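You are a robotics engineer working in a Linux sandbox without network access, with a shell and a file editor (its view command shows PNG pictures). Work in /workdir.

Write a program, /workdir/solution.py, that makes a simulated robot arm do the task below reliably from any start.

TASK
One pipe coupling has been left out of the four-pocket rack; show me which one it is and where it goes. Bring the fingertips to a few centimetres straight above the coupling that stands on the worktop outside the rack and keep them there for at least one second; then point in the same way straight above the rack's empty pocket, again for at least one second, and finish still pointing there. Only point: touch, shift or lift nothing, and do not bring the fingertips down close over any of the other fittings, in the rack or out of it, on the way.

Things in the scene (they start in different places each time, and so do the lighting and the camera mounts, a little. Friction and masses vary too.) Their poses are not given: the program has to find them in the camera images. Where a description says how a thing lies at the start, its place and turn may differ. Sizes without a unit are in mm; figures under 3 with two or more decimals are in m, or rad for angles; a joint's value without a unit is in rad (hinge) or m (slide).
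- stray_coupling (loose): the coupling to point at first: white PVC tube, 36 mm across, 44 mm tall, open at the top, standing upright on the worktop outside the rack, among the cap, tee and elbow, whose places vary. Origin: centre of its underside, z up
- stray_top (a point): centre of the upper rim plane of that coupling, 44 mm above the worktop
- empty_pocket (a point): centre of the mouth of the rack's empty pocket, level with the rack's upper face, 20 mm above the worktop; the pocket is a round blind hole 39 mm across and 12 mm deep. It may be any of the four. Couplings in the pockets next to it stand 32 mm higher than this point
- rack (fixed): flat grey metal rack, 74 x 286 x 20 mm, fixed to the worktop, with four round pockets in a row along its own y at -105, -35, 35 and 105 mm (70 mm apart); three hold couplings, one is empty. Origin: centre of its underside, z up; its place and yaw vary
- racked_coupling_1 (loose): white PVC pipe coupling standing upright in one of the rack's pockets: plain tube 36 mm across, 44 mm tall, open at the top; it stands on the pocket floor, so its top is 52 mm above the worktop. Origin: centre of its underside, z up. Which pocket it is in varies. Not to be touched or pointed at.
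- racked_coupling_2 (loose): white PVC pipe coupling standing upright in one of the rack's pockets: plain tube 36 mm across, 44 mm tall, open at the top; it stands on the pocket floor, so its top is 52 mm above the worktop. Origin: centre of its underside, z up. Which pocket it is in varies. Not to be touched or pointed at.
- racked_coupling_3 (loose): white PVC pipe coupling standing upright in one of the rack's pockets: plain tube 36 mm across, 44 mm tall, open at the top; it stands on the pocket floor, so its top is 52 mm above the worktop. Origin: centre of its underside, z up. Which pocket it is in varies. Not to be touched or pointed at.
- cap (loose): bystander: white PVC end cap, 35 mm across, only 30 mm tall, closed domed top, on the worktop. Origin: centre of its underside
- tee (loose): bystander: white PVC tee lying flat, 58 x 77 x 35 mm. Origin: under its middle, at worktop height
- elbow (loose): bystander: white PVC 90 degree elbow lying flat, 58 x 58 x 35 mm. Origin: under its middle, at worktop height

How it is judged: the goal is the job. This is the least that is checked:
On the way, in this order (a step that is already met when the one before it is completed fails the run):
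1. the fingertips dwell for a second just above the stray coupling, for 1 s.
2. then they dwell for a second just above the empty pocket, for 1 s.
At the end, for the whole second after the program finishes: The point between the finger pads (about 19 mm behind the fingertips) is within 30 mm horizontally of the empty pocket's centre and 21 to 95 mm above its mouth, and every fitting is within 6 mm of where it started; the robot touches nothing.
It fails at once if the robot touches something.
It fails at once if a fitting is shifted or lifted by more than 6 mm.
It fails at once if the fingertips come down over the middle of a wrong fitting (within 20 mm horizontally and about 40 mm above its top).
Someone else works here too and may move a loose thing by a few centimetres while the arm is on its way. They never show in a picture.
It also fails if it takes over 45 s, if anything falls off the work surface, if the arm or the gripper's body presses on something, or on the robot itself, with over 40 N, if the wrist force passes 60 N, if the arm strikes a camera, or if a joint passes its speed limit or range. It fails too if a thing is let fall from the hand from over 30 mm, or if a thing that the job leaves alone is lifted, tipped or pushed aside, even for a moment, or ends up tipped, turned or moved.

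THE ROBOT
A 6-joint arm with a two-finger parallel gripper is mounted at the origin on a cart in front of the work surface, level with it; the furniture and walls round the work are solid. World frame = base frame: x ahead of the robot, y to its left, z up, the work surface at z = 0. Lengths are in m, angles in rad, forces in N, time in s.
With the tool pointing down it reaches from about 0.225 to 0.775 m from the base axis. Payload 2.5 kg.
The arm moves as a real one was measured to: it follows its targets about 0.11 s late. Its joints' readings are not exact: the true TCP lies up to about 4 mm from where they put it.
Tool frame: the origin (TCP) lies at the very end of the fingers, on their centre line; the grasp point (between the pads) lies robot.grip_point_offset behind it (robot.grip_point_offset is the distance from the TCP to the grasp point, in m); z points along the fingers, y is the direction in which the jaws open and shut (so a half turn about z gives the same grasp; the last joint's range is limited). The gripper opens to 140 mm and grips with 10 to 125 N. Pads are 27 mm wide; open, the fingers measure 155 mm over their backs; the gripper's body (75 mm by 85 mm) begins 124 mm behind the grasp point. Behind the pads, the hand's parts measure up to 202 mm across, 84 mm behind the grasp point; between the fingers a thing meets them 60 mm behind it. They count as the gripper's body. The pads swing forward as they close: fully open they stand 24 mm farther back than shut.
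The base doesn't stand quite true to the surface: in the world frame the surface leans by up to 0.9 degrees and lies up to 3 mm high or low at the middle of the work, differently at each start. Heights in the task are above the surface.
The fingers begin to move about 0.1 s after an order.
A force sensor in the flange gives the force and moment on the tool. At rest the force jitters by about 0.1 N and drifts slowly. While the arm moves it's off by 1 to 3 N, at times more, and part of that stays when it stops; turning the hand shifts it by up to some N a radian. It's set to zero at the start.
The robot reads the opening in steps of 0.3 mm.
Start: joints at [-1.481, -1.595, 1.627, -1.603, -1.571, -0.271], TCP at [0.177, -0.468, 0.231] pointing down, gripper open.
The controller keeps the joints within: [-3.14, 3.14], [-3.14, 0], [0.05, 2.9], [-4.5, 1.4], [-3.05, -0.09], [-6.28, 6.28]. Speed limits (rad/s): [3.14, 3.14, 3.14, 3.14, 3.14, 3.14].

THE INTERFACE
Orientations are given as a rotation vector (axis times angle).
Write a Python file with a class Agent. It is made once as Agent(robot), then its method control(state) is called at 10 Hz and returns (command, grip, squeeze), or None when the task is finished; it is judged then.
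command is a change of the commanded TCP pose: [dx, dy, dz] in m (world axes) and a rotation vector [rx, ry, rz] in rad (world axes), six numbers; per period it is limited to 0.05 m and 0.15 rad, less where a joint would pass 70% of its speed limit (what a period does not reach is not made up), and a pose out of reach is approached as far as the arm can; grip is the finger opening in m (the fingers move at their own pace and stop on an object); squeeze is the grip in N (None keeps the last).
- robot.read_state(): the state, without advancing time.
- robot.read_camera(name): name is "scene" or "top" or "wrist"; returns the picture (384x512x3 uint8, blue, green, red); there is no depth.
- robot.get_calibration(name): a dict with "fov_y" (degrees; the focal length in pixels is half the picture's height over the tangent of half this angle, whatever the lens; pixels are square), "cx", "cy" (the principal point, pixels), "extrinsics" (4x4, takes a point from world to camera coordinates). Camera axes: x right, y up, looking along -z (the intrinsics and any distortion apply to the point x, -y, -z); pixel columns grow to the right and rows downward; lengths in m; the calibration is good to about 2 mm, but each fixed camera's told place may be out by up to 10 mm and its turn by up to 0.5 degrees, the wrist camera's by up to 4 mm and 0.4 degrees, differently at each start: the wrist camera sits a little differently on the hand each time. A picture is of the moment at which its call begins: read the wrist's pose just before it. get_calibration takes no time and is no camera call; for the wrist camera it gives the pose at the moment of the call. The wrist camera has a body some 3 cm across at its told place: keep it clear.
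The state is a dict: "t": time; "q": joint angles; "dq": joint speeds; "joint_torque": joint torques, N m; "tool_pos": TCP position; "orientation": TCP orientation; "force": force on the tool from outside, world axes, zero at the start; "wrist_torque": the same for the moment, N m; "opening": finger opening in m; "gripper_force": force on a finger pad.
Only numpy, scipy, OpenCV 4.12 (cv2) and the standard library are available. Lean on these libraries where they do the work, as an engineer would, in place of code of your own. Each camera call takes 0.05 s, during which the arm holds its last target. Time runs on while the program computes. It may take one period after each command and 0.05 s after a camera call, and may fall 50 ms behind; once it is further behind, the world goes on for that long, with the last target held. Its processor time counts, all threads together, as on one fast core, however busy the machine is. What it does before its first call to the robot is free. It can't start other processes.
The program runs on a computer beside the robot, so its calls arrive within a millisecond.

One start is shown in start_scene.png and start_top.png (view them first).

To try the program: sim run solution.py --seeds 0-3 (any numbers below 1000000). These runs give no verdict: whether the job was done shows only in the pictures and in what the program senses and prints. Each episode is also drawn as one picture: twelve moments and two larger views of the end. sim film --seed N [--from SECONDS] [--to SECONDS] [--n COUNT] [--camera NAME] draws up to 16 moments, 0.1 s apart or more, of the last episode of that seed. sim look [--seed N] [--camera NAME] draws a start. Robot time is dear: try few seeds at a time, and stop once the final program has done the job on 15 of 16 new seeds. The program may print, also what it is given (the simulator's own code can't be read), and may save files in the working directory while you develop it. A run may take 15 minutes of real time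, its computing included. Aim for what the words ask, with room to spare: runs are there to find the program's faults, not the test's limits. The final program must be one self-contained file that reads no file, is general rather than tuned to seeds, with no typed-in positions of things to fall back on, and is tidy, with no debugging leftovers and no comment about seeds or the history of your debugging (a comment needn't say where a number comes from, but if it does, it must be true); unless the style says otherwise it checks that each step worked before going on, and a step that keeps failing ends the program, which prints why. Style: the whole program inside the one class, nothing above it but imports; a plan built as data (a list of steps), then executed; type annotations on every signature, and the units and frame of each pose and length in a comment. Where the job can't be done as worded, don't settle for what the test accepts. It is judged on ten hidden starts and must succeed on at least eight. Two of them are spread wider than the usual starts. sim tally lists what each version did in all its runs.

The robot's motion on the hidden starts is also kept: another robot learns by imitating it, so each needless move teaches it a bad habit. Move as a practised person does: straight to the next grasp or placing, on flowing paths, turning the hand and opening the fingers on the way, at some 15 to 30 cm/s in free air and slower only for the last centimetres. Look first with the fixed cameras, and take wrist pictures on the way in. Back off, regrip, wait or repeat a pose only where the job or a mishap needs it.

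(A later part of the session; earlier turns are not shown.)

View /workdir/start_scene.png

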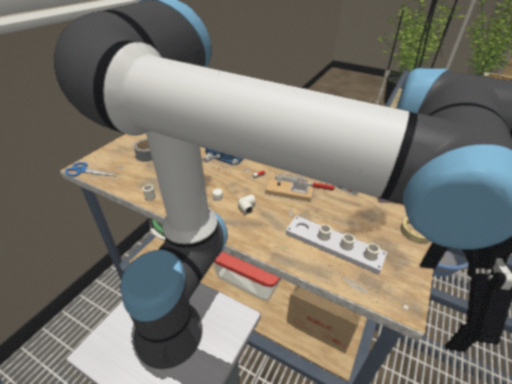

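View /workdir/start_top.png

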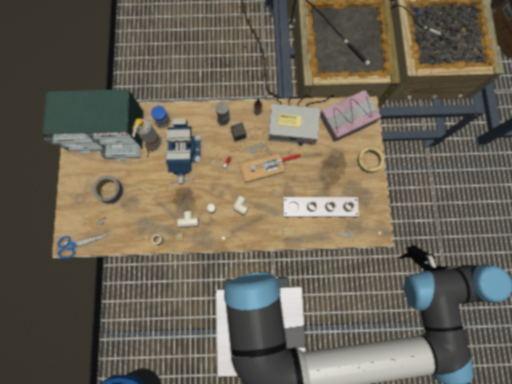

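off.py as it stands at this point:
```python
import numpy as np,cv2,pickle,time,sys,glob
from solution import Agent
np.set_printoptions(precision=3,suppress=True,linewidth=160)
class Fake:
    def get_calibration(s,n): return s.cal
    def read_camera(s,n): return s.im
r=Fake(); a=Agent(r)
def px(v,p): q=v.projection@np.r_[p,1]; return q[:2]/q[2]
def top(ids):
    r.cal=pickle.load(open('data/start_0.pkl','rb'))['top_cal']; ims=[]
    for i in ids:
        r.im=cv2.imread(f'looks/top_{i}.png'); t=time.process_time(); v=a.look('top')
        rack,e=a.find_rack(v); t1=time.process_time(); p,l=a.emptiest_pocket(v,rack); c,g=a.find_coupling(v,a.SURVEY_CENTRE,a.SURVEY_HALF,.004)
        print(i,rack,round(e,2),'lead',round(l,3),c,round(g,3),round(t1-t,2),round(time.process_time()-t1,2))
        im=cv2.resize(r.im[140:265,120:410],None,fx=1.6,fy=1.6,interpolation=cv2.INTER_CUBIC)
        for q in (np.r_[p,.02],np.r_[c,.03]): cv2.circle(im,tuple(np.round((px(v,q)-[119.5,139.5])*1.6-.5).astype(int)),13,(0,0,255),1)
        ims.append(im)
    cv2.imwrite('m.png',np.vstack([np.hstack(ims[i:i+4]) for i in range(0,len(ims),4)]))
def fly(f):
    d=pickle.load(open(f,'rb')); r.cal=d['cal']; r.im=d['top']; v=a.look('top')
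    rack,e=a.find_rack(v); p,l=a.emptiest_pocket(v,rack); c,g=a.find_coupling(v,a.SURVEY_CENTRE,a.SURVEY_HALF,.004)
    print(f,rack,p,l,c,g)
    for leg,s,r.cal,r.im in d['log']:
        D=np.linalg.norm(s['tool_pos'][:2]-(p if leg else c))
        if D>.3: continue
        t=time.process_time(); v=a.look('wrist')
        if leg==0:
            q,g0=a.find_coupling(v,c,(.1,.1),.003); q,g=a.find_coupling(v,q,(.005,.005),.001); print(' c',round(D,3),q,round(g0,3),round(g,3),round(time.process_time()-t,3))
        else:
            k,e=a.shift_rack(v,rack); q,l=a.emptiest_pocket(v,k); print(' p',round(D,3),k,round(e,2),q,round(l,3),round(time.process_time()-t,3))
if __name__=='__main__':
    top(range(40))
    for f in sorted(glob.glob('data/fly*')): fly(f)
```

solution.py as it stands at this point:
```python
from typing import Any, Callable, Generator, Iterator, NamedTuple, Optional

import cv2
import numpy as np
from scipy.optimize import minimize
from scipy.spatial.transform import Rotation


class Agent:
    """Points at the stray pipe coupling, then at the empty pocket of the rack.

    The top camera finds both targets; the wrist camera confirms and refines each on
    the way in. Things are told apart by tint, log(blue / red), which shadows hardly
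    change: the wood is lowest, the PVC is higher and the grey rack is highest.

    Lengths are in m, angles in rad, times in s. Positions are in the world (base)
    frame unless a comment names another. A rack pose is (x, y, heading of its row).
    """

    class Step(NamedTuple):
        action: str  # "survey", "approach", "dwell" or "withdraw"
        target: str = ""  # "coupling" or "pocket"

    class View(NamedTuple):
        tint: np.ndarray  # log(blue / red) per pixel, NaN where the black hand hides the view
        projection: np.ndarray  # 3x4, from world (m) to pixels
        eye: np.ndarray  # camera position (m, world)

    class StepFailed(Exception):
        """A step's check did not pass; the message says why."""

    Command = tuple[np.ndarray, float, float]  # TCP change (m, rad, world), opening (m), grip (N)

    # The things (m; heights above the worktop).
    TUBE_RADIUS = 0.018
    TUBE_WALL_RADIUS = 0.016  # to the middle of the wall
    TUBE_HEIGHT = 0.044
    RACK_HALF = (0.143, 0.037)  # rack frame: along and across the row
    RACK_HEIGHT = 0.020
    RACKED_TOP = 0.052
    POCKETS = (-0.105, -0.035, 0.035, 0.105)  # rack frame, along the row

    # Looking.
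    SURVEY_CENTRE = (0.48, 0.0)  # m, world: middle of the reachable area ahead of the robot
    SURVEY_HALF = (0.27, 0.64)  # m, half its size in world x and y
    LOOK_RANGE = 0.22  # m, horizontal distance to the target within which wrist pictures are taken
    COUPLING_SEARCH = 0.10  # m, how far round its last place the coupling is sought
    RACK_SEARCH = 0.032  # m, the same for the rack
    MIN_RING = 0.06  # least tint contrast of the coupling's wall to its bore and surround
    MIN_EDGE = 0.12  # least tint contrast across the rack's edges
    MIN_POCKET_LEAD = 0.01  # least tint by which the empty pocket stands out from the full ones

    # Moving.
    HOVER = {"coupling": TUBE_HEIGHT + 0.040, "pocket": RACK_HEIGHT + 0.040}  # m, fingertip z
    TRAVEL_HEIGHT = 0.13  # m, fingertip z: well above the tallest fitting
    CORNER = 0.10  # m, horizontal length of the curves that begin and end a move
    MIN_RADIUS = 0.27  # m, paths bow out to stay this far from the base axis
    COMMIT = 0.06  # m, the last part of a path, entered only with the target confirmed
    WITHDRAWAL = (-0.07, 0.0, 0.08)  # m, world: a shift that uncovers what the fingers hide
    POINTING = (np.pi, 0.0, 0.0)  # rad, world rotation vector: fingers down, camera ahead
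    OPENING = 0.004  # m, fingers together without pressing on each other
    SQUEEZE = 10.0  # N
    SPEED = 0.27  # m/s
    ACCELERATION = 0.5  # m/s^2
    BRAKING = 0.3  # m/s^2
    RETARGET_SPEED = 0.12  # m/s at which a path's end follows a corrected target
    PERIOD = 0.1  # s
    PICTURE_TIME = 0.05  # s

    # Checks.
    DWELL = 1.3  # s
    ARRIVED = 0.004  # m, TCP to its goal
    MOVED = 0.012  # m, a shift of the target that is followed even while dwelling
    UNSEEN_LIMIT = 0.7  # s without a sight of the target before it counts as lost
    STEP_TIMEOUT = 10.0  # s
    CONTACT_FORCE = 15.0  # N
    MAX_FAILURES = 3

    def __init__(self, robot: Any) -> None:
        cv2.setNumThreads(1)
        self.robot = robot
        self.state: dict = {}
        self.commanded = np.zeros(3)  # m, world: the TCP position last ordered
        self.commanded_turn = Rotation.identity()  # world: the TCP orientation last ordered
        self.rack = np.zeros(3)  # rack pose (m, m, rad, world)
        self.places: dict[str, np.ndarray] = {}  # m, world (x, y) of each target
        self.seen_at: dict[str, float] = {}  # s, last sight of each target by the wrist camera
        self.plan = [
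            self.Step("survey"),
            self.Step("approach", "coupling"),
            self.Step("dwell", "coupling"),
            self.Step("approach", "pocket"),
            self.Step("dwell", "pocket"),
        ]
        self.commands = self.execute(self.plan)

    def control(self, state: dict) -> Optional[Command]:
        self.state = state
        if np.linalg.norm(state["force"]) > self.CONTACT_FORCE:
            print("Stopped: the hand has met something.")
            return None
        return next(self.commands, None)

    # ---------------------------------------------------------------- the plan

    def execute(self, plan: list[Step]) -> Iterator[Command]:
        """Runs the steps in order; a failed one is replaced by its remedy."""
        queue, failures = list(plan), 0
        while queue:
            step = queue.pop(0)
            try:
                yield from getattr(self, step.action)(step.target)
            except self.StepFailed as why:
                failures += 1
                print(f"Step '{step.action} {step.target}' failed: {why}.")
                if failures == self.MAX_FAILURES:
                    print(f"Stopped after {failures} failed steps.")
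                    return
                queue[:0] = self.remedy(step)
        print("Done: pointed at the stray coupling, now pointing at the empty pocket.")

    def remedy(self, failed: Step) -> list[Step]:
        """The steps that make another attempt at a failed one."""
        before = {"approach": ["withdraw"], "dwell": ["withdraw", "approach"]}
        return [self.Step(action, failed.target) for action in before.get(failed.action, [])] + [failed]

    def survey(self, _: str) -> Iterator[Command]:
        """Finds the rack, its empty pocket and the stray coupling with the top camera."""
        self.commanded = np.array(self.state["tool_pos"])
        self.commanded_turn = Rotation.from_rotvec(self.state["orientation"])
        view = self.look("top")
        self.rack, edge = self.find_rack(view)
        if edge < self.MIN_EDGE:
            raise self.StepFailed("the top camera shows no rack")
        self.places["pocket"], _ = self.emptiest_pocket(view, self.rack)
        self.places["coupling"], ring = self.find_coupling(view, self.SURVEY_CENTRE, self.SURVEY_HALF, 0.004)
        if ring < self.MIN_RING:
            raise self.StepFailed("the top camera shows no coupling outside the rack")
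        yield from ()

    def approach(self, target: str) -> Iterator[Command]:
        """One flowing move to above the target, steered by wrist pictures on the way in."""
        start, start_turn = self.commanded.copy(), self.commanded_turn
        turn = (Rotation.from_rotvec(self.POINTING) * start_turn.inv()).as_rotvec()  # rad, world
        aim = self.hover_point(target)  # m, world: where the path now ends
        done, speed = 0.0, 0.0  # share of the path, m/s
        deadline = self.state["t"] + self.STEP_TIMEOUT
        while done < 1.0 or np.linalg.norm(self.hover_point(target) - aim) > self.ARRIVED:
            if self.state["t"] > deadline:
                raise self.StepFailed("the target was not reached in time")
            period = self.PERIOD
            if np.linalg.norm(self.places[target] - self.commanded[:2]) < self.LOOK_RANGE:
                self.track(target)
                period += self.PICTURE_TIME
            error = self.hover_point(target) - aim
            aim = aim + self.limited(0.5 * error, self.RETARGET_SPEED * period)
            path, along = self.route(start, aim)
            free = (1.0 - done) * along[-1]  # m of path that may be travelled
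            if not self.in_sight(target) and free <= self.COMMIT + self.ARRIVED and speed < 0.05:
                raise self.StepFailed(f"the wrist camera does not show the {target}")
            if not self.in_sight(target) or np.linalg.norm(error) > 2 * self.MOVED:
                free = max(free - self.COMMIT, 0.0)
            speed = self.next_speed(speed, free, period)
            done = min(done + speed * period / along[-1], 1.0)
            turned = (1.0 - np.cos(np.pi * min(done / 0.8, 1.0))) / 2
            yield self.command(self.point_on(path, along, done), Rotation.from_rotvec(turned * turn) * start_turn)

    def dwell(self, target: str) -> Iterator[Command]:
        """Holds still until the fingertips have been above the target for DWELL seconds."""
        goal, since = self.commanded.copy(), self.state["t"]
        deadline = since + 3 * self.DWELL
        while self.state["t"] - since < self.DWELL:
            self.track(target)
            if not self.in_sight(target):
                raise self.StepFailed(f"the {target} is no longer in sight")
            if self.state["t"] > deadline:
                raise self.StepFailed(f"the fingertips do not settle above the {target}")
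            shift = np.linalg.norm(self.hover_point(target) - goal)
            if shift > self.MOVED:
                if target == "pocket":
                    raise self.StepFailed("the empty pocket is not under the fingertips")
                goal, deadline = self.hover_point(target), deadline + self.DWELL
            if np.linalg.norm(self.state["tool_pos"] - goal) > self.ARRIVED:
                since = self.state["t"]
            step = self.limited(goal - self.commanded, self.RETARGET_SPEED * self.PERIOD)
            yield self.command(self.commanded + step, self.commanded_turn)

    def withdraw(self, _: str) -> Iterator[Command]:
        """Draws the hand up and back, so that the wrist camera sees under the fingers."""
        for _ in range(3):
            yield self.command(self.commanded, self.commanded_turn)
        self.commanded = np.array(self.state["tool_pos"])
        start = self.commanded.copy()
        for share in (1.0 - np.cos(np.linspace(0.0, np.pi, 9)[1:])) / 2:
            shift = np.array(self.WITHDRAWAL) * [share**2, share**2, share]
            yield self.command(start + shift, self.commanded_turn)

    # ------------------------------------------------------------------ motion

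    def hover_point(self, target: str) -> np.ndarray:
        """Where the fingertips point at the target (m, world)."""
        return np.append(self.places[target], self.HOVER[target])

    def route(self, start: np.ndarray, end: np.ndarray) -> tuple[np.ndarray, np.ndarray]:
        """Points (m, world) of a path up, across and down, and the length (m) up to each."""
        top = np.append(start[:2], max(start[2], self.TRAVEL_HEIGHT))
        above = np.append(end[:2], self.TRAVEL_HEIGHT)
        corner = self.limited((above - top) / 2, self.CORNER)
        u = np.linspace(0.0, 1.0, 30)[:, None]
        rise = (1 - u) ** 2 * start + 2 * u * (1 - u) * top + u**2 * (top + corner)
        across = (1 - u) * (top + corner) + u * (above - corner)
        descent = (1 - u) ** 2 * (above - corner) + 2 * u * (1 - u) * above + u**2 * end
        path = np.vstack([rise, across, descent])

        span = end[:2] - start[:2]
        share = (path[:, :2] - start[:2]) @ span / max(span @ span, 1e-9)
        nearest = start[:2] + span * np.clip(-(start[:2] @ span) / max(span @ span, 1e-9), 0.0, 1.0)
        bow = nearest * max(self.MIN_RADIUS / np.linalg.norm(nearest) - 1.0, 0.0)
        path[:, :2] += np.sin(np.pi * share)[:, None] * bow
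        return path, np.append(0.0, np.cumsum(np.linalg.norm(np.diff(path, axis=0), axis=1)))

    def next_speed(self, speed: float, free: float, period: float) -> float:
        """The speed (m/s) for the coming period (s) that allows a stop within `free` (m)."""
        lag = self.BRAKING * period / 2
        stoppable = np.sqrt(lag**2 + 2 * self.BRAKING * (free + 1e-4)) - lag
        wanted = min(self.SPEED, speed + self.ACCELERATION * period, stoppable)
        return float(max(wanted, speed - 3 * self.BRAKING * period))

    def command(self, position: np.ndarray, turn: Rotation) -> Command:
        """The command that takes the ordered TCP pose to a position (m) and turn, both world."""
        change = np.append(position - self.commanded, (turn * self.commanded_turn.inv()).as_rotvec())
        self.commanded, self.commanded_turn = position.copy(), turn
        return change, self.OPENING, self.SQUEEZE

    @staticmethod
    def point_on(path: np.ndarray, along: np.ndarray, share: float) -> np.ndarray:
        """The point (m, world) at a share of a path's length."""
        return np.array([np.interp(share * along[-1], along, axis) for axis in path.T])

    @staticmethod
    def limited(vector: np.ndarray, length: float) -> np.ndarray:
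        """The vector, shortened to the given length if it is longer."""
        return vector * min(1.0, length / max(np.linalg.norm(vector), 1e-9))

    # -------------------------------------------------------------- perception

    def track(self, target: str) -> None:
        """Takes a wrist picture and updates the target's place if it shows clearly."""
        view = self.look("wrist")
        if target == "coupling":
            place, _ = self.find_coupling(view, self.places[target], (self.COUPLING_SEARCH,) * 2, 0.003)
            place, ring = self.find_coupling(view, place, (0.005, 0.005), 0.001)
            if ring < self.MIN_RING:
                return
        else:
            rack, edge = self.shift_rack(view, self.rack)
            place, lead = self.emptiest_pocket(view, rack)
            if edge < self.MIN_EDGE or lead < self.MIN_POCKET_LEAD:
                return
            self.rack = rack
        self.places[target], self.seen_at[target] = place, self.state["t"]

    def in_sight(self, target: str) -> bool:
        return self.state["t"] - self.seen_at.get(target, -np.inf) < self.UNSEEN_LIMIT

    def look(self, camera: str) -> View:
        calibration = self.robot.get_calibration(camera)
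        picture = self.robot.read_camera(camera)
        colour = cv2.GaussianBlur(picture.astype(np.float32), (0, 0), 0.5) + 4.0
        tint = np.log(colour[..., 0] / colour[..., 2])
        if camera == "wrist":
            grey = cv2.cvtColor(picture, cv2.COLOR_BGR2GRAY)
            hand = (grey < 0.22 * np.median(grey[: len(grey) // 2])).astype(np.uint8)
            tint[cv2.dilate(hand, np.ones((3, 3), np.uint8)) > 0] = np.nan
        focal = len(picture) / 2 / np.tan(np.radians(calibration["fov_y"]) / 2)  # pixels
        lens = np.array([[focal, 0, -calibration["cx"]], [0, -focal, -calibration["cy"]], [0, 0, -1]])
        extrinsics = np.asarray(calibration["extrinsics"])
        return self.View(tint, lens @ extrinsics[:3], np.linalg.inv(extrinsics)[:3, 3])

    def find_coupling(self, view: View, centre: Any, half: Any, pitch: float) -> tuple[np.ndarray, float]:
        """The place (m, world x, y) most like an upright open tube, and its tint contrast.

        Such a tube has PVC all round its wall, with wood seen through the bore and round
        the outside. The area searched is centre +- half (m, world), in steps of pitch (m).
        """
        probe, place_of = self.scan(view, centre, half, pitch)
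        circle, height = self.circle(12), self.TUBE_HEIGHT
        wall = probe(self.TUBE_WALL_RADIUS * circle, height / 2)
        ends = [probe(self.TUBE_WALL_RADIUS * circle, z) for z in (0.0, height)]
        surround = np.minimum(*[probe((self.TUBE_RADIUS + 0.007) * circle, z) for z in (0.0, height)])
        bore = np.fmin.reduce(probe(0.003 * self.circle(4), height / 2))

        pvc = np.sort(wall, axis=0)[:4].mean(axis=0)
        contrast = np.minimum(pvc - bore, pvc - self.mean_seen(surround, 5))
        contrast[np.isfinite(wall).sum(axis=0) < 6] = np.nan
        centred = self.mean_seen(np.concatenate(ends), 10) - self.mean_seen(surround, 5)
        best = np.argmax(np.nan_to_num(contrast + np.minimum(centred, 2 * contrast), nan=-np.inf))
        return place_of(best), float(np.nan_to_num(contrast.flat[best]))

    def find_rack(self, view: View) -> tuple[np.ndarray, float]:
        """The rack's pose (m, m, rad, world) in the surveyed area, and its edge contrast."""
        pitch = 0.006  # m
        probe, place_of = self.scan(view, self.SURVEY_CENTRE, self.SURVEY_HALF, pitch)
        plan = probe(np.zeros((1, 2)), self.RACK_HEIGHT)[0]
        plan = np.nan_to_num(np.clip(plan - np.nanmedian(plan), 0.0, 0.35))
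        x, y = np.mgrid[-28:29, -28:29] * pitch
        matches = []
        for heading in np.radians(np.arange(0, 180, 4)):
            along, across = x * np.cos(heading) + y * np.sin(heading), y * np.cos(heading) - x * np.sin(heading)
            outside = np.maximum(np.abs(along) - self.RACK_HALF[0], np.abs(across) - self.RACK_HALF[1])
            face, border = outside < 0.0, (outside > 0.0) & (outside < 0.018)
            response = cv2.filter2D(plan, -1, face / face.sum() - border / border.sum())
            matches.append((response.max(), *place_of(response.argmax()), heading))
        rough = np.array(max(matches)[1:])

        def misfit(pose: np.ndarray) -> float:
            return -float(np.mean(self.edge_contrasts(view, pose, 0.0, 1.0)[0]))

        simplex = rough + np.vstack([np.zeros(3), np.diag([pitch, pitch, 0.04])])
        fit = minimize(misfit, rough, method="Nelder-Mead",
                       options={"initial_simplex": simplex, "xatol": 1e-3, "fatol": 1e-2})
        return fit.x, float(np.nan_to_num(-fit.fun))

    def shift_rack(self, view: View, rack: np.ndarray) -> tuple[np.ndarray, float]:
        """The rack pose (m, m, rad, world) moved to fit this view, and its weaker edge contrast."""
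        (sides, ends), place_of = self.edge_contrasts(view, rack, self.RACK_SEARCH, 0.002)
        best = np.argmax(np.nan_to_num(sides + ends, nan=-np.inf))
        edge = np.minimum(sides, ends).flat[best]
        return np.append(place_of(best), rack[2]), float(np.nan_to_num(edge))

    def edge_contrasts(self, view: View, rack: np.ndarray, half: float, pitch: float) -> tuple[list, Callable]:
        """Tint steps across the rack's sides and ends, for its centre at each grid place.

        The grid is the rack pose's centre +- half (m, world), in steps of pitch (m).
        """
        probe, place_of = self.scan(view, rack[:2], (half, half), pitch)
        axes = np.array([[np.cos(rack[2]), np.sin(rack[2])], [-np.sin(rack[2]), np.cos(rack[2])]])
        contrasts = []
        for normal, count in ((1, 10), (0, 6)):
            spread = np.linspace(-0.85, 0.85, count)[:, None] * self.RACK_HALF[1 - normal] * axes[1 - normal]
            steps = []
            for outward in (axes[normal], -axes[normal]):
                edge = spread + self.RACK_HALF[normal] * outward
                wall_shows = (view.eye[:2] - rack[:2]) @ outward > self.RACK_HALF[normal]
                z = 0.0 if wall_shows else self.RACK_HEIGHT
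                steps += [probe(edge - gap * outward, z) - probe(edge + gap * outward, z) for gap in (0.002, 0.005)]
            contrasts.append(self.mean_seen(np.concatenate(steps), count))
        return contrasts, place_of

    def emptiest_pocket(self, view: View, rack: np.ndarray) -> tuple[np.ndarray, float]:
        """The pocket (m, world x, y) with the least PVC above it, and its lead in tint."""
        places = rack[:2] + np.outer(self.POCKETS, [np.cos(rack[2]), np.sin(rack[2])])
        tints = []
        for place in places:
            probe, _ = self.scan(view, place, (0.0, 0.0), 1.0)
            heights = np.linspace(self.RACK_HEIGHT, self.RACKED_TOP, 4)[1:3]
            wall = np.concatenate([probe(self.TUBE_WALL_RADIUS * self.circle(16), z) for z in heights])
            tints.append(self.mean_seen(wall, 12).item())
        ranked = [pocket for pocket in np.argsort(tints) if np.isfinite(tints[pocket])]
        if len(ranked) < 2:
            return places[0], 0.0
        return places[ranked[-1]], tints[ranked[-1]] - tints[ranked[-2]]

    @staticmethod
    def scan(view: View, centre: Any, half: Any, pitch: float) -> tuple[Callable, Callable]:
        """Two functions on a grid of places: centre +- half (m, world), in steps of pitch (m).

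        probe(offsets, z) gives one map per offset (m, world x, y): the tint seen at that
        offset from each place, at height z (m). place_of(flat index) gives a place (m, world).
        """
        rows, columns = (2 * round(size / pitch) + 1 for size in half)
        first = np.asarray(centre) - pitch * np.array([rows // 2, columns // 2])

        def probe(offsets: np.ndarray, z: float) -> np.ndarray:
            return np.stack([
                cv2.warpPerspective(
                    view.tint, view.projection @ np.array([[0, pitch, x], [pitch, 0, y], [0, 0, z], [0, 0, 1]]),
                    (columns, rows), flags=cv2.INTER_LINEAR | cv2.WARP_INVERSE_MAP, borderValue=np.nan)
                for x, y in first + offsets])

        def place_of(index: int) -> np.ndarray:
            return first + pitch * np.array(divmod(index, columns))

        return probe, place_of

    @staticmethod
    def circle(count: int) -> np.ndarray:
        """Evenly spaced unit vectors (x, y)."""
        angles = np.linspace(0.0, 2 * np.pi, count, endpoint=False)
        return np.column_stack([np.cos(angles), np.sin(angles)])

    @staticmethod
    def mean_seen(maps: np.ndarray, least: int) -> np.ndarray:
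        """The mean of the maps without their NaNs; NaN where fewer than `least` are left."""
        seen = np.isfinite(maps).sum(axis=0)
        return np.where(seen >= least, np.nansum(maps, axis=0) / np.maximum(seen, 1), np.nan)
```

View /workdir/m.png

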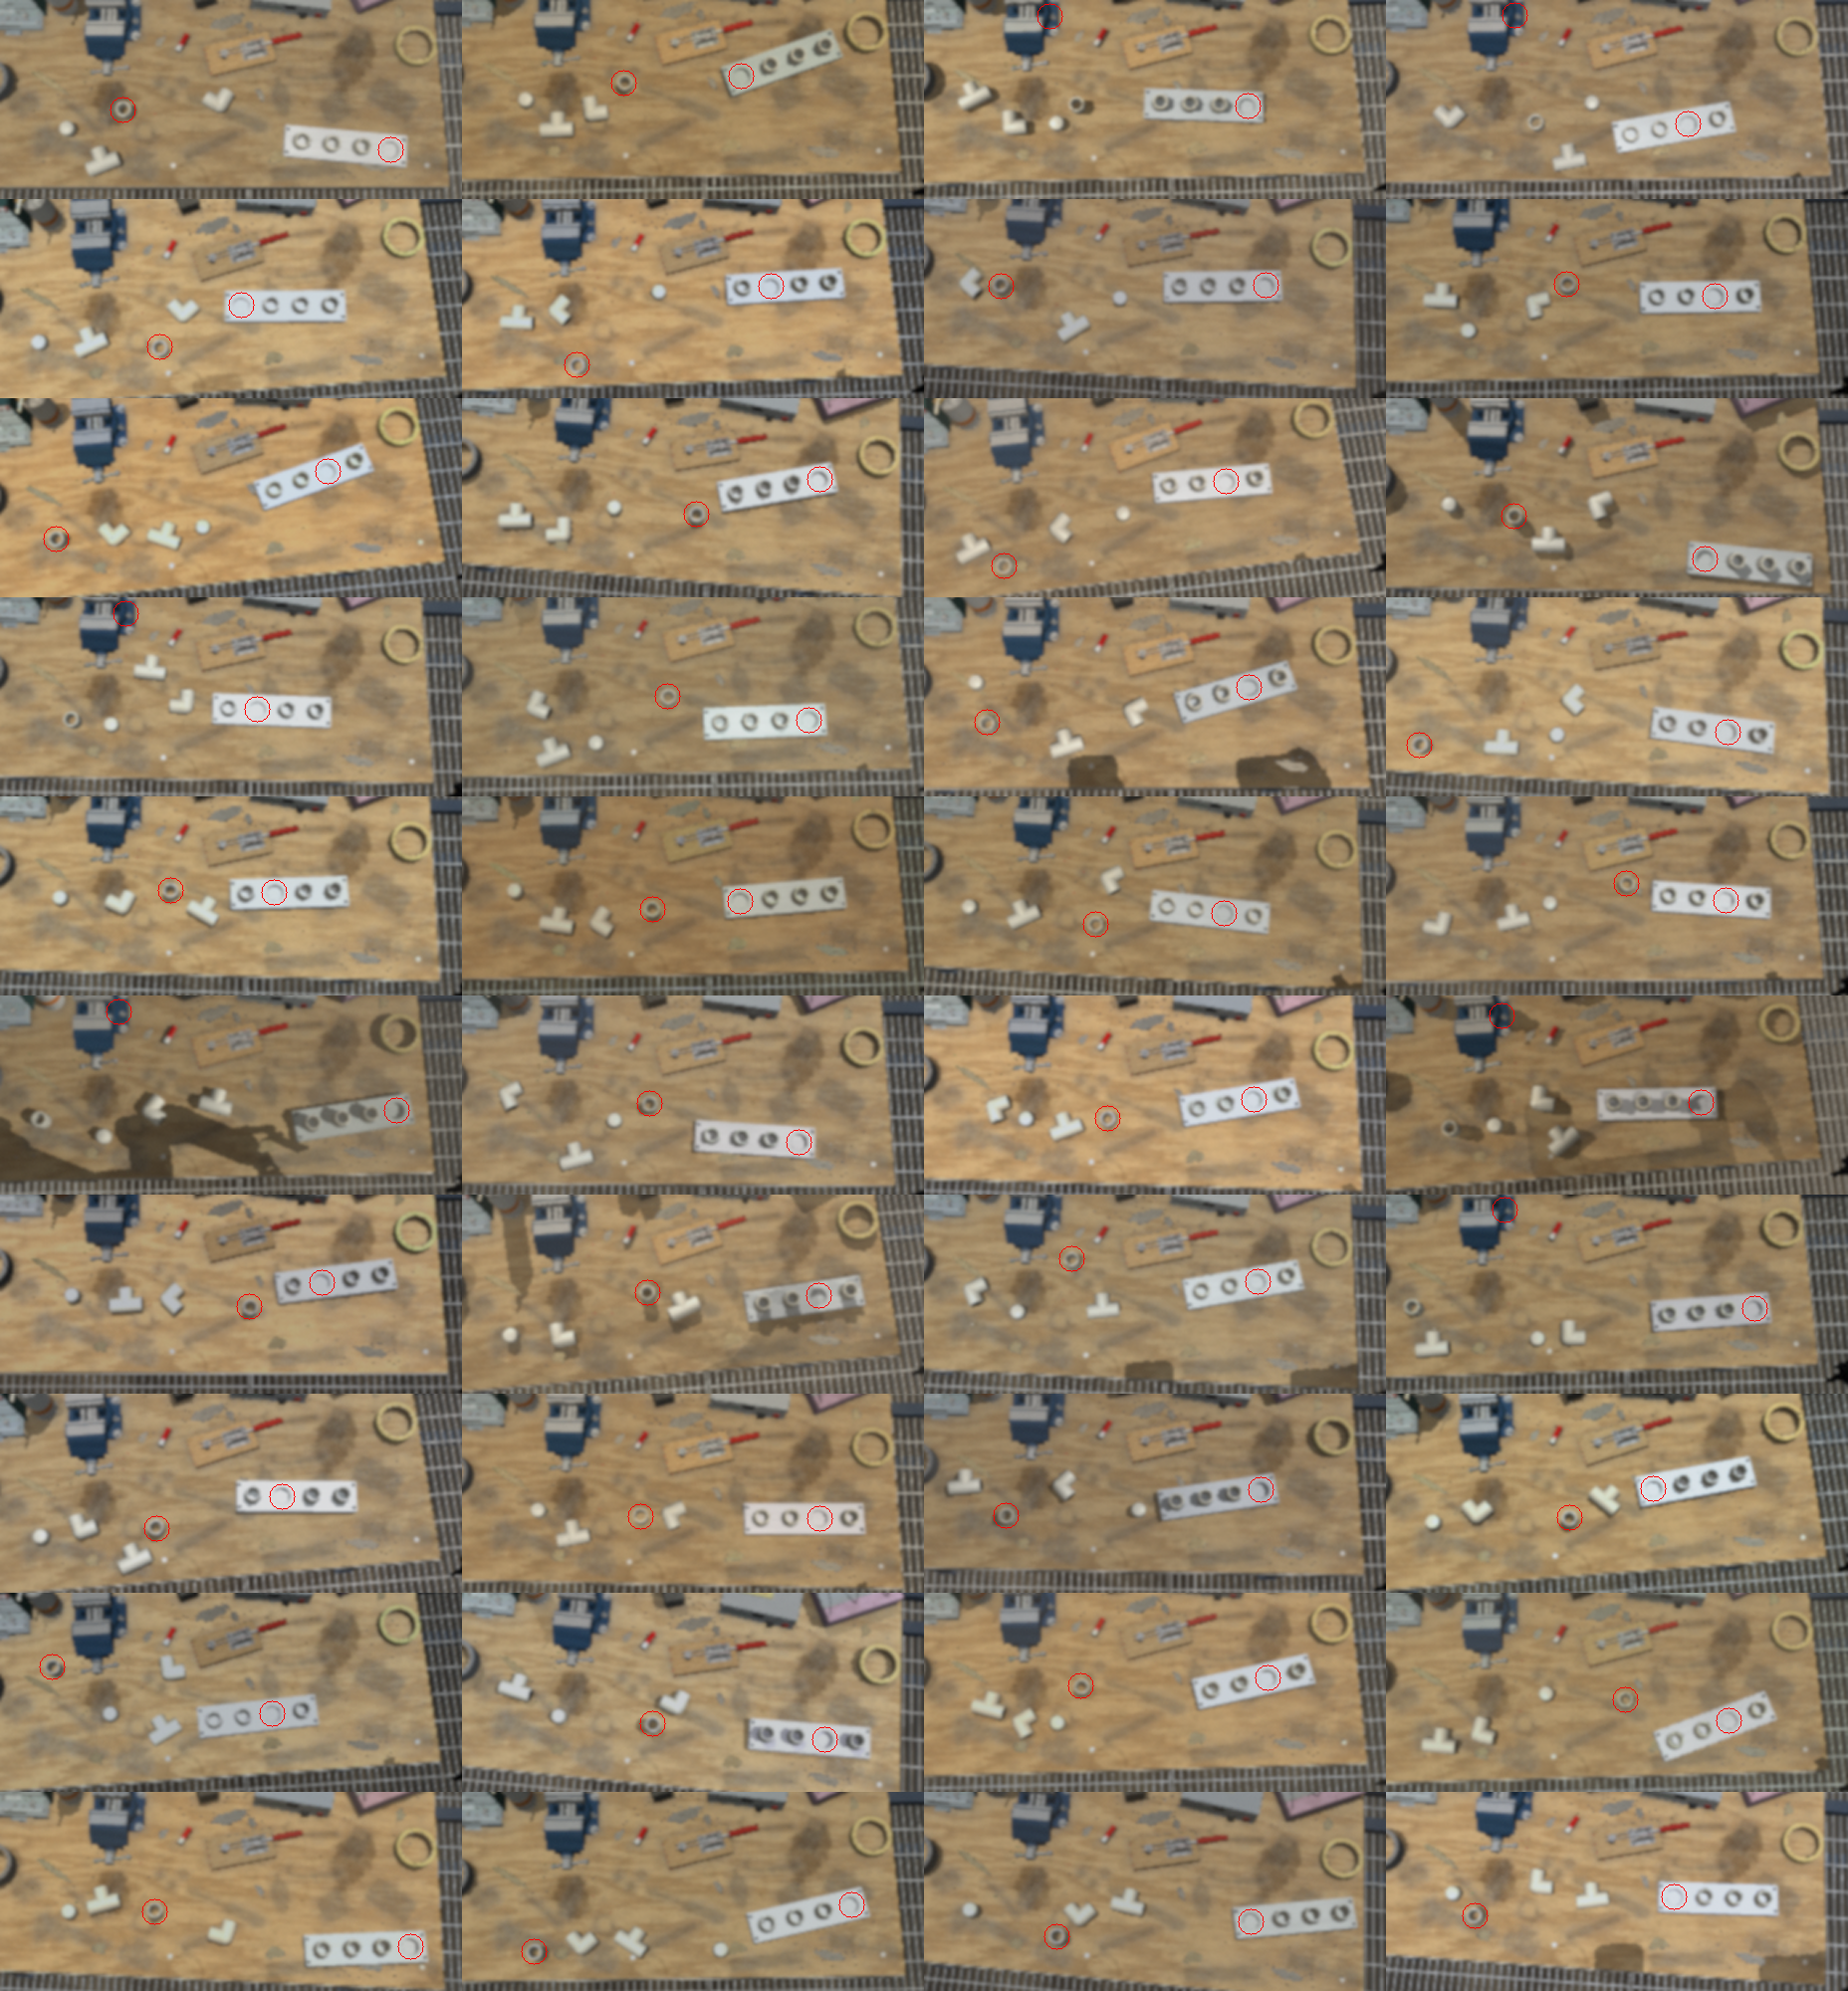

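```bash
cd /workdir; python3 - <<'E'
s=open('solution.py').read()
def rep(a,b):
    global s
    assert s.count(a)==1,a
    s=s.replace(a,b)
rep('''        tint: np.ndarray  # log(blue / red) per pixel, NaN where the black hand hides the view
''','''        tint: np.ndarray  # per pixel, relative to the wood; NaN where the black hand is in the way
        light: np.ndarray  # log of the brightness, per pixel
''')
rep('''        self.places["pocket"], _ = self.emptiest_pocket(view, self.rack)
''','''        # From this far the racked couplings blur into the rack's tint, but they are darker.
        self.places["pocket"], _ = self.emptiest_pocket(view._replace(tint=view.tint + 0.12 * view.light), self.rack)
''')
rep('''        return self.View(tint, lens @ extrinsics[:3], np.linalg.inv(extrinsics)[:3, 3])
''','''        view = self.View(tint, np.log(colour[..., 1]), lens @ extrinsics[:3], np.linalg.inv(extrinsics)[:3, 3])
        probe, _ = self.scan(view, self.SURVEY_CENTRE, self.SURVEY_HALF, 0.01)
        return view._replace(tint=tint - np.nanmedian(probe(np.zeros((1, 2)), 0.0)))
''')
rep('''        plan = probe(np.zeros((1, 2)), self.RACK_HEIGHT)[0]
        plan = np.nan_to_num(np.clip(plan - np.nanmedian(plan), 0.0, 0.35))
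''','''        plan = np.nan_to_num(np.clip(probe(np.zeros((1, 2)), self.RACK_HEIGHT)[0], 0.0, self.PALE))
''')
rep('''        probe, place_of = self.scan(view, centre, half, pitch)
        circle,''','''        probe, place_of = self.scan(view._replace(tint=np.clip(view.tint, 0.0, self.PALE)), centre, half, pitch)
        circle,''')
rep('''        pvc = np.sort(wall, axis=0)[:4].mean(axis=0)
        contrast = np.minimum(pvc - bore, pvc - self.mean_seen(surround, 5))
        contrast[np.isfinite(wall).sum(axis=0) < 6] = np.nan
        centred = self.mean_seen(np.concatenate(ends), 10) - self.mean_seen(surround, 5)
''','''        pvc = np.sort(wall, axis=0)[:3].mean(axis=0)  # the weakest quarter of the ring
        wood = self.mean_seen(-np.sort(-surround, axis=0)[2:6], 3)  # allows for one close neighbour
        contrast = pvc - np.maximum(bore, wood)
        contrast[np.isfinite(wall).sum(axis=0) < 6] = np.nan
        centred = self.mean_seen(np.concatenate(ends), 10) - self.mean_seen(surround, 5)
''')
rep('''    MIN_RING =''','''    PALE = 0.35  # tint of white things; whatever is bluer counts for no more
    MIN_RING =''')
open('solution.py','w').write(s)
s=open('off.py').read()
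s=s.replace("a.emptiest_pocket(v,rack)","a.emptiest_pocket(v._replace(tint=v.tint+.12*v.light),rack)")
s=s.replace("        print(i,rack,","        v2=v._replace(tint=cv2.circle(v.tint.copy(),tuple(px(v,np.r_[c,.02]).round().astype(int)),7,0,-1)); c2,g2=a.find_coupling(v2,a.SURVEY_CENTRE,a.SURVEY_HALF,.004)\n        print(i,c2,round(g2,3),'|',rack,")
s=s.replace("print(' c',","v2=v._replace(tint=cv2.circle(v.tint.copy(),tuple(px(v,np.r_[q,.02]).round().astype(int)),26,0,-1)); c2,g2=a.find_coupling(v2,q,(.2,.2),.002); print(' c',c2,round(g2,3),'|',")
open('off.py','w').write(s)
E
python3 off.py
```

```text
0 [ 0.272 -0.056] 0.015 | [ 0.388 -0.275  1.47 ] 0.21 lead 0.073 [0.476 0.248] 0.175 0.13 0.07
1 [ 0.644 -0.336] 0.012 | [ 0.592 -0.225  1.908] 0.23 lead 0.11 [0.54  0.156] 0.163 0.12 0.06
2 [ 0.292 -0.052] 0.024 | [ 0.487 -0.124  1.529] 0.26 lead 0.112 [0.488 0.176] 0.144 0.11 0.06
3 [0.736 0.408] 0.017 | [ 0.434 -0.142  1.74 ] 0.24 lead 0.065 [0.448 0.184] 0.142 0.11 0.06
4 [ 0.512 -0.352] 0.004 | [ 0.483 -0.137  1.563] 0.28 lead 0.055 [0.384 0.16 ] 0.235 0.12 0.06
5 [0.72  0.404] 0.004 | [ 0.531 -0.23   1.622] 0.33 lead 0.095 [0.344 0.264] 0.24 0.1 0.06
6 [ 0.292 -0.016] 0.014 | [ 0.53  -0.171  1.571] 0.24 lead 0.061 [0.532 0.36 ] 0.18 0.11 0.06
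7 [ 0.292 -0.004] 0.01 | [ 0.504 -0.207  1.579] 0.25 lead 0.064 [0.536 0.112] 0.206 0.11 0.06
8 [0.692 0.432] 0.011 | [ 0.553 -0.21   1.911] 0.34 lead 0.117 [0.404 0.404] 0.265 0.11 0.06
9 [ 0.724 -0.348] 0.008 | [ 0.526 -0.212  1.736] 0.29 lead 0.073 [ 0.46  -0.016] 0.242 0.11 0.06
10 [ 0.556 -0.268] 0.014 | [ 0.536 -0.146  1.642] 0.25 lead 0.113 [0.34  0.344] 0.137 0.11 0.06
11 [ 0.26  -0.048] 0.028 | [ 0.341 -0.316  1.452] 0.22 lead 0.099 [0.456 0.236] 0.17 0.12 0.06
12 [0.752 0.4  ] 0.031 | [ 0.468 -0.105  1.527] 0.26 lead 0.036 [0.448 0.372] 0.19 0.11 0.06
13 [ 0.3   -0.256] 0.01 | [ 0.44  -0.177  1.601] 0.21 lead 0.089 [0.5   0.052] 0.143 0.11 0.06
14 [ 0.56  -0.312] 0.028 | [ 0.513 -0.201  1.856] 0.26 lead 0.135 [0.44  0.388] 0.184 0.11 0.06
15 [ 0.412 -0.356] 0.015 | [ 0.42  -0.233  1.427] 0.25 lead 0.056 [0.388 0.456] 0.215 0.11 0.06
16 [ 0.284 -0.048] 0.018 | [ 0.508 -0.148  1.594] 0.29 lead 0.067 [0.512 0.136] 0.221 0.13 0.06
17 [ 0.516 -0.352] 0.016 | [ 0.495 -0.227  1.648] 0.23 lead 0.104 [0.468 0.088] 0.189 0.11 0.06
18 [ 0.46 -0.26] 0.026 | [ 0.462 -0.138  1.445] 0.26 lead 0.087 [0.432 0.132] 0.152 0.11 0.06
19 [0.736 0.4  ] 0.016 | [ 0.491 -0.234  1.495] 0.26 lead 0.103 [ 0.528 -0.032] 0.179 0.11 0.06
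20 [0.732 0.432] 0.009 | [ 0.446 -0.298  1.714] 0.19 lead 0.084 [0.44  0.444] 0.086 0.12 0.06
21 [0.728 0.408] 0.023 | [ 0.394 -0.152  1.495] 0.23 lead 0.048 [0.476 0.096] 0.171 0.11 0.06
22 [0.736 0.384] 0.015 | [ 0.483 -0.21   1.729] 0.31 lead 0.077 [0.444 0.104] 0.256 0.1 0.06
23 [0.724 0.432] 0.027 | [ 0.479 -0.103  1.582] 0.25 lead 0.08 [0.424 0.388] 0.14 0.12 0.06
24 [ 0.292 -0.06 ] 0.013 | [ 0.532 -0.261  1.691] 0.24 lead 0.076 [ 0.468 -0.052] 0.182 0.11 0.06
25 [0.256 0.468] 0.014 | [ 0.489 -0.275  1.71 ] 0.22 lead 0.091 [0.504 0.1  ] 0.136 0.12 0.06
26 [ 0.264 -0.256] 0.03 | [ 0.524 -0.221  1.742] 0.24 lead 0.085 [0.588 0.192] 0.148 0.11 0.06
27 [ 0.296 -0.02 ] 0.031 | [ 0.456 -0.231  1.634] 0.27 lead 0.077 [0.472 0.48 ] 0.174 0.11 0.06
28 [0.704 0.448] 0.021 | [ 0.492 -0.165  1.559] 0.21 lead 0.048 [0.416 0.168] 0.195 0.11 0.06
29 [ 0.448 -0.392] 0.026 | [ 0.437 -0.272  1.564] 0.24 lead 0.085 [0.444 0.116] 0.134 0.12 0.07
30 [ 0.284 -0.568] 0.02 | [ 0.492 -0.159  1.708] 0.25 lead 0.112 [0.448 0.344] 0.138 0.13 0.07
31 [ 0.304 -0.268] 0.01 | [ 0.529 -0.198  1.748] 0.3 lead 0.079 [0.44  0.104] 0.239 0.12 0.06
32 [ 0.284 -0.048] 0.019 | [ 0.444 -0.07   1.671] 0.25 lead 0.031 [0.564 0.42 ] 0.164 0.12 0.06
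33 [ 0.392 -0.4  ] 0.012 | [ 0.389 -0.281  1.482] 0.23 lead 0.048 [0.42  0.088] 0.195 0.11 0.06
34 [ 0.648 -0.044] 0.018 | [ 0.527 -0.245  1.786] 0.28 lead 0.105 [0.516 0.168] 0.181 0.11 0.07
35 [ 0.628 -0.04 ] 0.017 | [ 0.419 -0.24   1.915] 0.23 lead 0.094 [ 0.48  -0.028] 0.172 0.11 0.06
36 [ 0.476 -0.368] 0.01 | [ 0.362 -0.322  1.6  ] 0.27 lead 0.049 [0.452 0.172] 0.22 0.11 0.06
37 [0.728 0.396] 0.013 | [ 0.442 -0.282  1.79 ] 0.26 lead 0.062 [0.36  0.364] 0.23 0.12 0.07
38 [ 0.456 -0.46 ] 0.021 | [ 0.435 -0.339  1.654] 0.25 lead 0.072 [0.392 0.22 ] 0.207 0.13 0.06
39 [ 0.288 -0.048] 0.019 | [ 0.483 -0.25   1.532] 0.29 lead 0.088 [0.444 0.328] 0.231 0.11 0.06
data/fly_1.pkl [ 0.424 -0.341  1.716] [ 0.439 -0.445] 0.06838250160217285 [0.424 0.408] 0.08987858146429062
 c [0.28  0.242] 0.197 | 0.281 [0.382 0.418] 0.016 0.031 0.038
 c [0.281 0.269] 0.24 | 0.256 [0.383 0.419] 0.015 0.033 0.037
 c [0.281 0.285] 0.217 | 0.233 [0.425 0.427] 0.029 0.041 0.036
 c [0.258 0.337] 0.172 | 0.209 [0.426 0.415] 0.115 0.111 0.035
 c [0.255 0.362] 0.112 | 0.187 [0.427 0.414] 0.223 0.223 0.035
 c [0.27  0.368] 0.183 | 0.165 [0.428 0.414] 0.204 0.215 0.034
 c [0.27  0.392] 0.214 | 0.144 [0.428 0.414] 0.194 0.2 0.034
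 c [0.276 0.404] 0.26 | 0.124 [0.428 0.414] 0.207 0.205 0.033
 c [0.282 0.417] 0.266 | 0.106 [0.428 0.415] 0.194 0.211 0.033
 c [0.28  0.438] 0.203 | 0.088 [0.428 0.414] 0.216 0.205 0.034
 c [0.285 0.451] 0.226 | 0.072 [0.429 0.415] 0.206 0.194 0.033
 c [0.251 0.485] 0.142 | 0.057 [0.425 0.417] 0.207 0.246 0.033
 c [0.273 0.493] 0.172 | 0.043 [0.425 0.417] 0.237 0.244 0.033
 c [0.243 0.42 ] 0.173 | 0.031 [0.425 0.416] 0.244 0.254 0.034
 c [0.283 0.505] 0.186 | 0.021 [0.425 0.415] 0.241 0.246 0.035
 c [0.275 0.518] 0.171 | 0.013 [0.425 0.416] 0.236 0.251 0.038
 c [0.277 0.521] 0.182 | 0.008 [0.425 0.415] 0.235 0.257 0.034
 c [0.283 0.532] 0.215 | 0.004 [0.425 0.416] 0.21 0.252 0.034
 c [0.287 0.531] 0.256 | 0.003 [0.431 0.415] 0.149 0.17 0.037
 c [0.289 0.531] 0.275 | 0.002 [0.423 0.415] 0.144 0.178 0.035
 c [0.274 0.531] 0.256 | 0.002 [0.424 0.415] 0.176 0.194 0.034
 c [0.292 0.531] 0.27 | 0.002 [0.424 0.415] 0.168 0.18 0.036
 c [0.292 0.531] 0.265 | 0.002 [0.424 0.415] 0.173 0.182 0.038
 c [0.292 0.531] 0.278 | 0.002 [0.424 0.415] 0.17 0.182 0.038
 c [0.292 0.531] 0.272 | 0.002 [0.424 0.415] 0.172 0.183 0.033
 p 0.269 [ 0.422 -0.327  1.716] 0.24 [ 0.437 -0.431] 0.083 0.006
 p 0.203 [ 0.422 -0.327  1.716] 0.3 [ 0.437 -0.431] 0.083 0.006
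 p 0.146 [ 0.422 -0.327  1.716] 0.28 [ 0.437 -0.431] 0.073 0.007
 p 0.103 [ 0.42  -0.327  1.716] 0.3 [ 0.435 -0.431] 0.069 0.007
 p 0.078 [ 0.42  -0.329  1.716] 0.3 [ 0.435 -0.433] 0.067 0.006
 p 0.072 [ 0.42  -0.329  1.716] 0.28 [ 0.435 -0.433] 0.066 0.007
 p 0.071 [ 0.42  -0.329  1.716] 0.28 [ 0.435 -0.433] 0.068 0.006
data/fly_2.pkl [ 0.457 -0.123  1.544] [ 0.458 -0.088] 0.033356547355651855 [0.428 0.36 ] 0.18384437821805477
 c [0.596 0.29 ] 0.258 | 0.297 [0.422 0.366] 0.043 0.043 0.033
 c [0.273 0.195] 0.185 | 0.272 [0.421 0.365] 0.026 0.043 0.033
 c [0.281 0.265] 0.221 | 0.248 [0.421 0.363] 0.031 0.045 0.033
 c [0.284 0.204] 0.247 | 0.224 [0.422 0.35 ] 0.179 0.236 0.034
 c [0.584 0.278] 0.216 | 0.2 [0.422 0.35 ] 0.242 0.237 0.034
 c [0.249 0.337] 0.13 | 0.178 [0.423 0.349] 0.24 0.239 0.032
 c [0.273 0.326] 0.265 | 0.156 [0.423 0.35 ] 0.224 0.245 0.038
 c [0.273 0.34 ] 0.303 | 0.135 [0.423 0.35 ] 0.237 0.235 0.039
 c [0.275 0.353] 0.272 | 0.116 [0.423 0.349] 0.224 0.224 0.039
 c [0.278 0.375] 0.265 | 0.097 [0.422 0.349] 0.197 0.212 0.038
 c [0.283 0.387] 0.263 | 0.08 [0.423 0.349] 0.211 0.223 0.038
 c [0.225 0.472] 0.203 | 0.064 [0.423 0.35 ] 0.232 0.228 0.036
 c [0.273 0.482] 0.186 | 0.05 [0.423 0.35 ] 0.218 0.224 0.036
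 c [0.274 0.48 ] 0.21 | 0.038 [0.424 0.35 ] 0.223 0.229 0.036
 c [0.279 0.446] 0.232 | 0.027 [0.423 0.35 ] 0.23 0.238 0.035
 c [0.273 0.476] 0.165 | 0.019 [0.423 0.35 ] 0.213 0.234 0.031
 c [0.283 0.456] 0.275 | 0.013 [0.423 0.35 ] 0.218 0.225 0.033
 c [0.283 0.48 ] 0.16 | 0.009 [0.423 0.35 ] 0.231 0.229 0.033
 c [0.285 0.488] 0.255 | 0.007 [0.423 0.35 ] 0.211 0.227 0.034
 c [0.273 0.488] 0.226 | 0.007 [0.423 0.35 ] 0.239 0.236 0.033
 c [0.289 0.502] 0.277 | 0.006 [0.423 0.35 ] 0.237 0.238 0.036
 c [0.277 0.488] 0.233 | 0.006 [0.423 0.35 ] 0.2 0.241 0.033
 c [0.274 0.488] 0.291 | 0.006 [0.424 0.35 ] 0.227 0.239 0.034
 c [0.274 0.488] 0.294 | 0.006 [0.424 0.35 ] 0.228 0.239 0.034
 c [0.274 0.488] 0.295 | 0.006 [0.424 0.35 ] 0.228 0.239 0.033
 p 0.269 [ 0.457 -0.127  1.544] 0.39 [ 0.458 -0.092] 0.11 0.006
 p 0.194 [ 0.457 -0.129  1.544] 0.4 [ 0.458 -0.094] 0.101 0.006
 p 0.121 [ 0.457 -0.129  1.544] 0.4 [ 0.458 -0.094] 0.095 0.007
 p 0.059 [ 0.457 -0.129  1.544] 0.38 [ 0.458 -0.094] 0.112 0.006
 p 0.016 [ 0.457 -0.129  1.544] 0.4 [ 0.458 -0.094] 0.115 0.007
 p 0.002 [ 0.457 -0.129  1.544] 0.37 [ 0.458 -0.094] 0.119 0.007
 p 0.002 [ 0.457 -0.129  1.544] 0.36 [ 0.458 -0.094] 0.12 0.007
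data/fly_3.pkl [ 0.447 -0.142  1.507] [ 0.441 -0.247] 0.08052206039428711 [0.424 0.356] 0.14057816565036774
 c [0.232 0.228] 0.194 | 0.292 [0.414 0.38 ] 0.046 0.06 0.034
 c [0.278 0.197] 0.256 | 0.267 [0.414 0.379] 0.028 0.061 0.034
 c [0.243 0.261] 0.228 | 0.243 [0.413 0.377] 0.049 0.059 0.032
 c [0.278 0.203] 0.203 | 0.219 [0.416 0.359] 0.067 0.077 0.033
 c [0.255 0.284] 0.237 | 0.195 [0.415 0.362] 0.217 0.217 0.034
 c [0.266 0.301] 0.267 | 0.173 [0.416 0.361] 0.199 0.21 0.034
 c [0.266 0.314] 0.26 | 0.151 [0.416 0.362] 0.188 0.2 0.033
 c [0.27 0.33] 0.297 | 0.131 [0.416 0.362] 0.178 0.188 0.033
 c [0.268 0.353] 0.253 | 0.111 [0.416 0.361] 0.192 0.2 0.033
 c [0.278 0.374] 0.246 | 0.092 [0.416 0.362] 0.193 0.204 0.033
 c [0.22  0.438] 0.235 | 0.075 [0.412 0.366] 0.265 0.274 0.034
 c [0.224 0.448] 0.242 | 0.059 [0.416 0.362] 0.28 0.214 0.034
 c [0.233 0.456] 0.195 | 0.045 [0.411 0.364] 0.2 0.281 0.033
 c [0.239 0.464] 0.244 | 0.033 [0.411 0.362] 0.205 0.287 0.035
 c [0.274 0.494] 0.26 | 0.022 [0.416 0.362] 0.219 0.221 0.036
 c [0.271 0.449] 0.195 | 0.014 [0.417 0.361] 0.224 0.23 0.032
 c [0.272 0.501] 0.25 | 0.008 [0.416 0.361] 0.235 0.237 0.032
 c [0.28  0.479] 0.183 | 0.004 [0.416 0.361] 0.243 0.239 0.037
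 c [0.266 0.488] 0.291 | 0.002 [0.416 0.36 ] 0.237 0.255 0.034
 c [0.27  0.486] 0.242 | 0.001 [0.416 0.36 ] 0.271 0.255 0.033
 c [0.272 0.486] 0.257 | 0.001 [0.416 0.36 ] 0.252 0.254 0.033
 c [0.272 0.486] 0.301 | 0.001 [0.416 0.36 ] 0.243 0.259 0.039
 c [0.272 0.486] 0.299 | 0.001 [0.416 0.36 ] 0.242 0.258 0.038
 c [0.272 0.486] 0.3 | 0.001 [0.416 0.36 ] 0.241 0.259 0.036
 c [0.272 0.486] 0.298 | 0.001 [0.416 0.36 ] 0.243 0.255 0.036
 p 0.267 [ 0.443 -0.136  1.507] 0.4 [ 0.437 -0.241] 0.105 0.007
 p 0.202 [ 0.443 -0.138  1.507] 0.35 [ 0.437 -0.243] 0.102 0.006
 p 0.157 [ 0.443 -0.138  1.507] 0.34 [ 0.437 -0.243] 0.096 0.006
 p 0.141 [ 0.443 -0.138  1.507] 0.33 [ 0.437 -0.243] 0.108 0.006
 p 0.14 [ 0.443 -0.138  1.507] 0.33 [ 0.437 -0.243] 0.112 0.006
```

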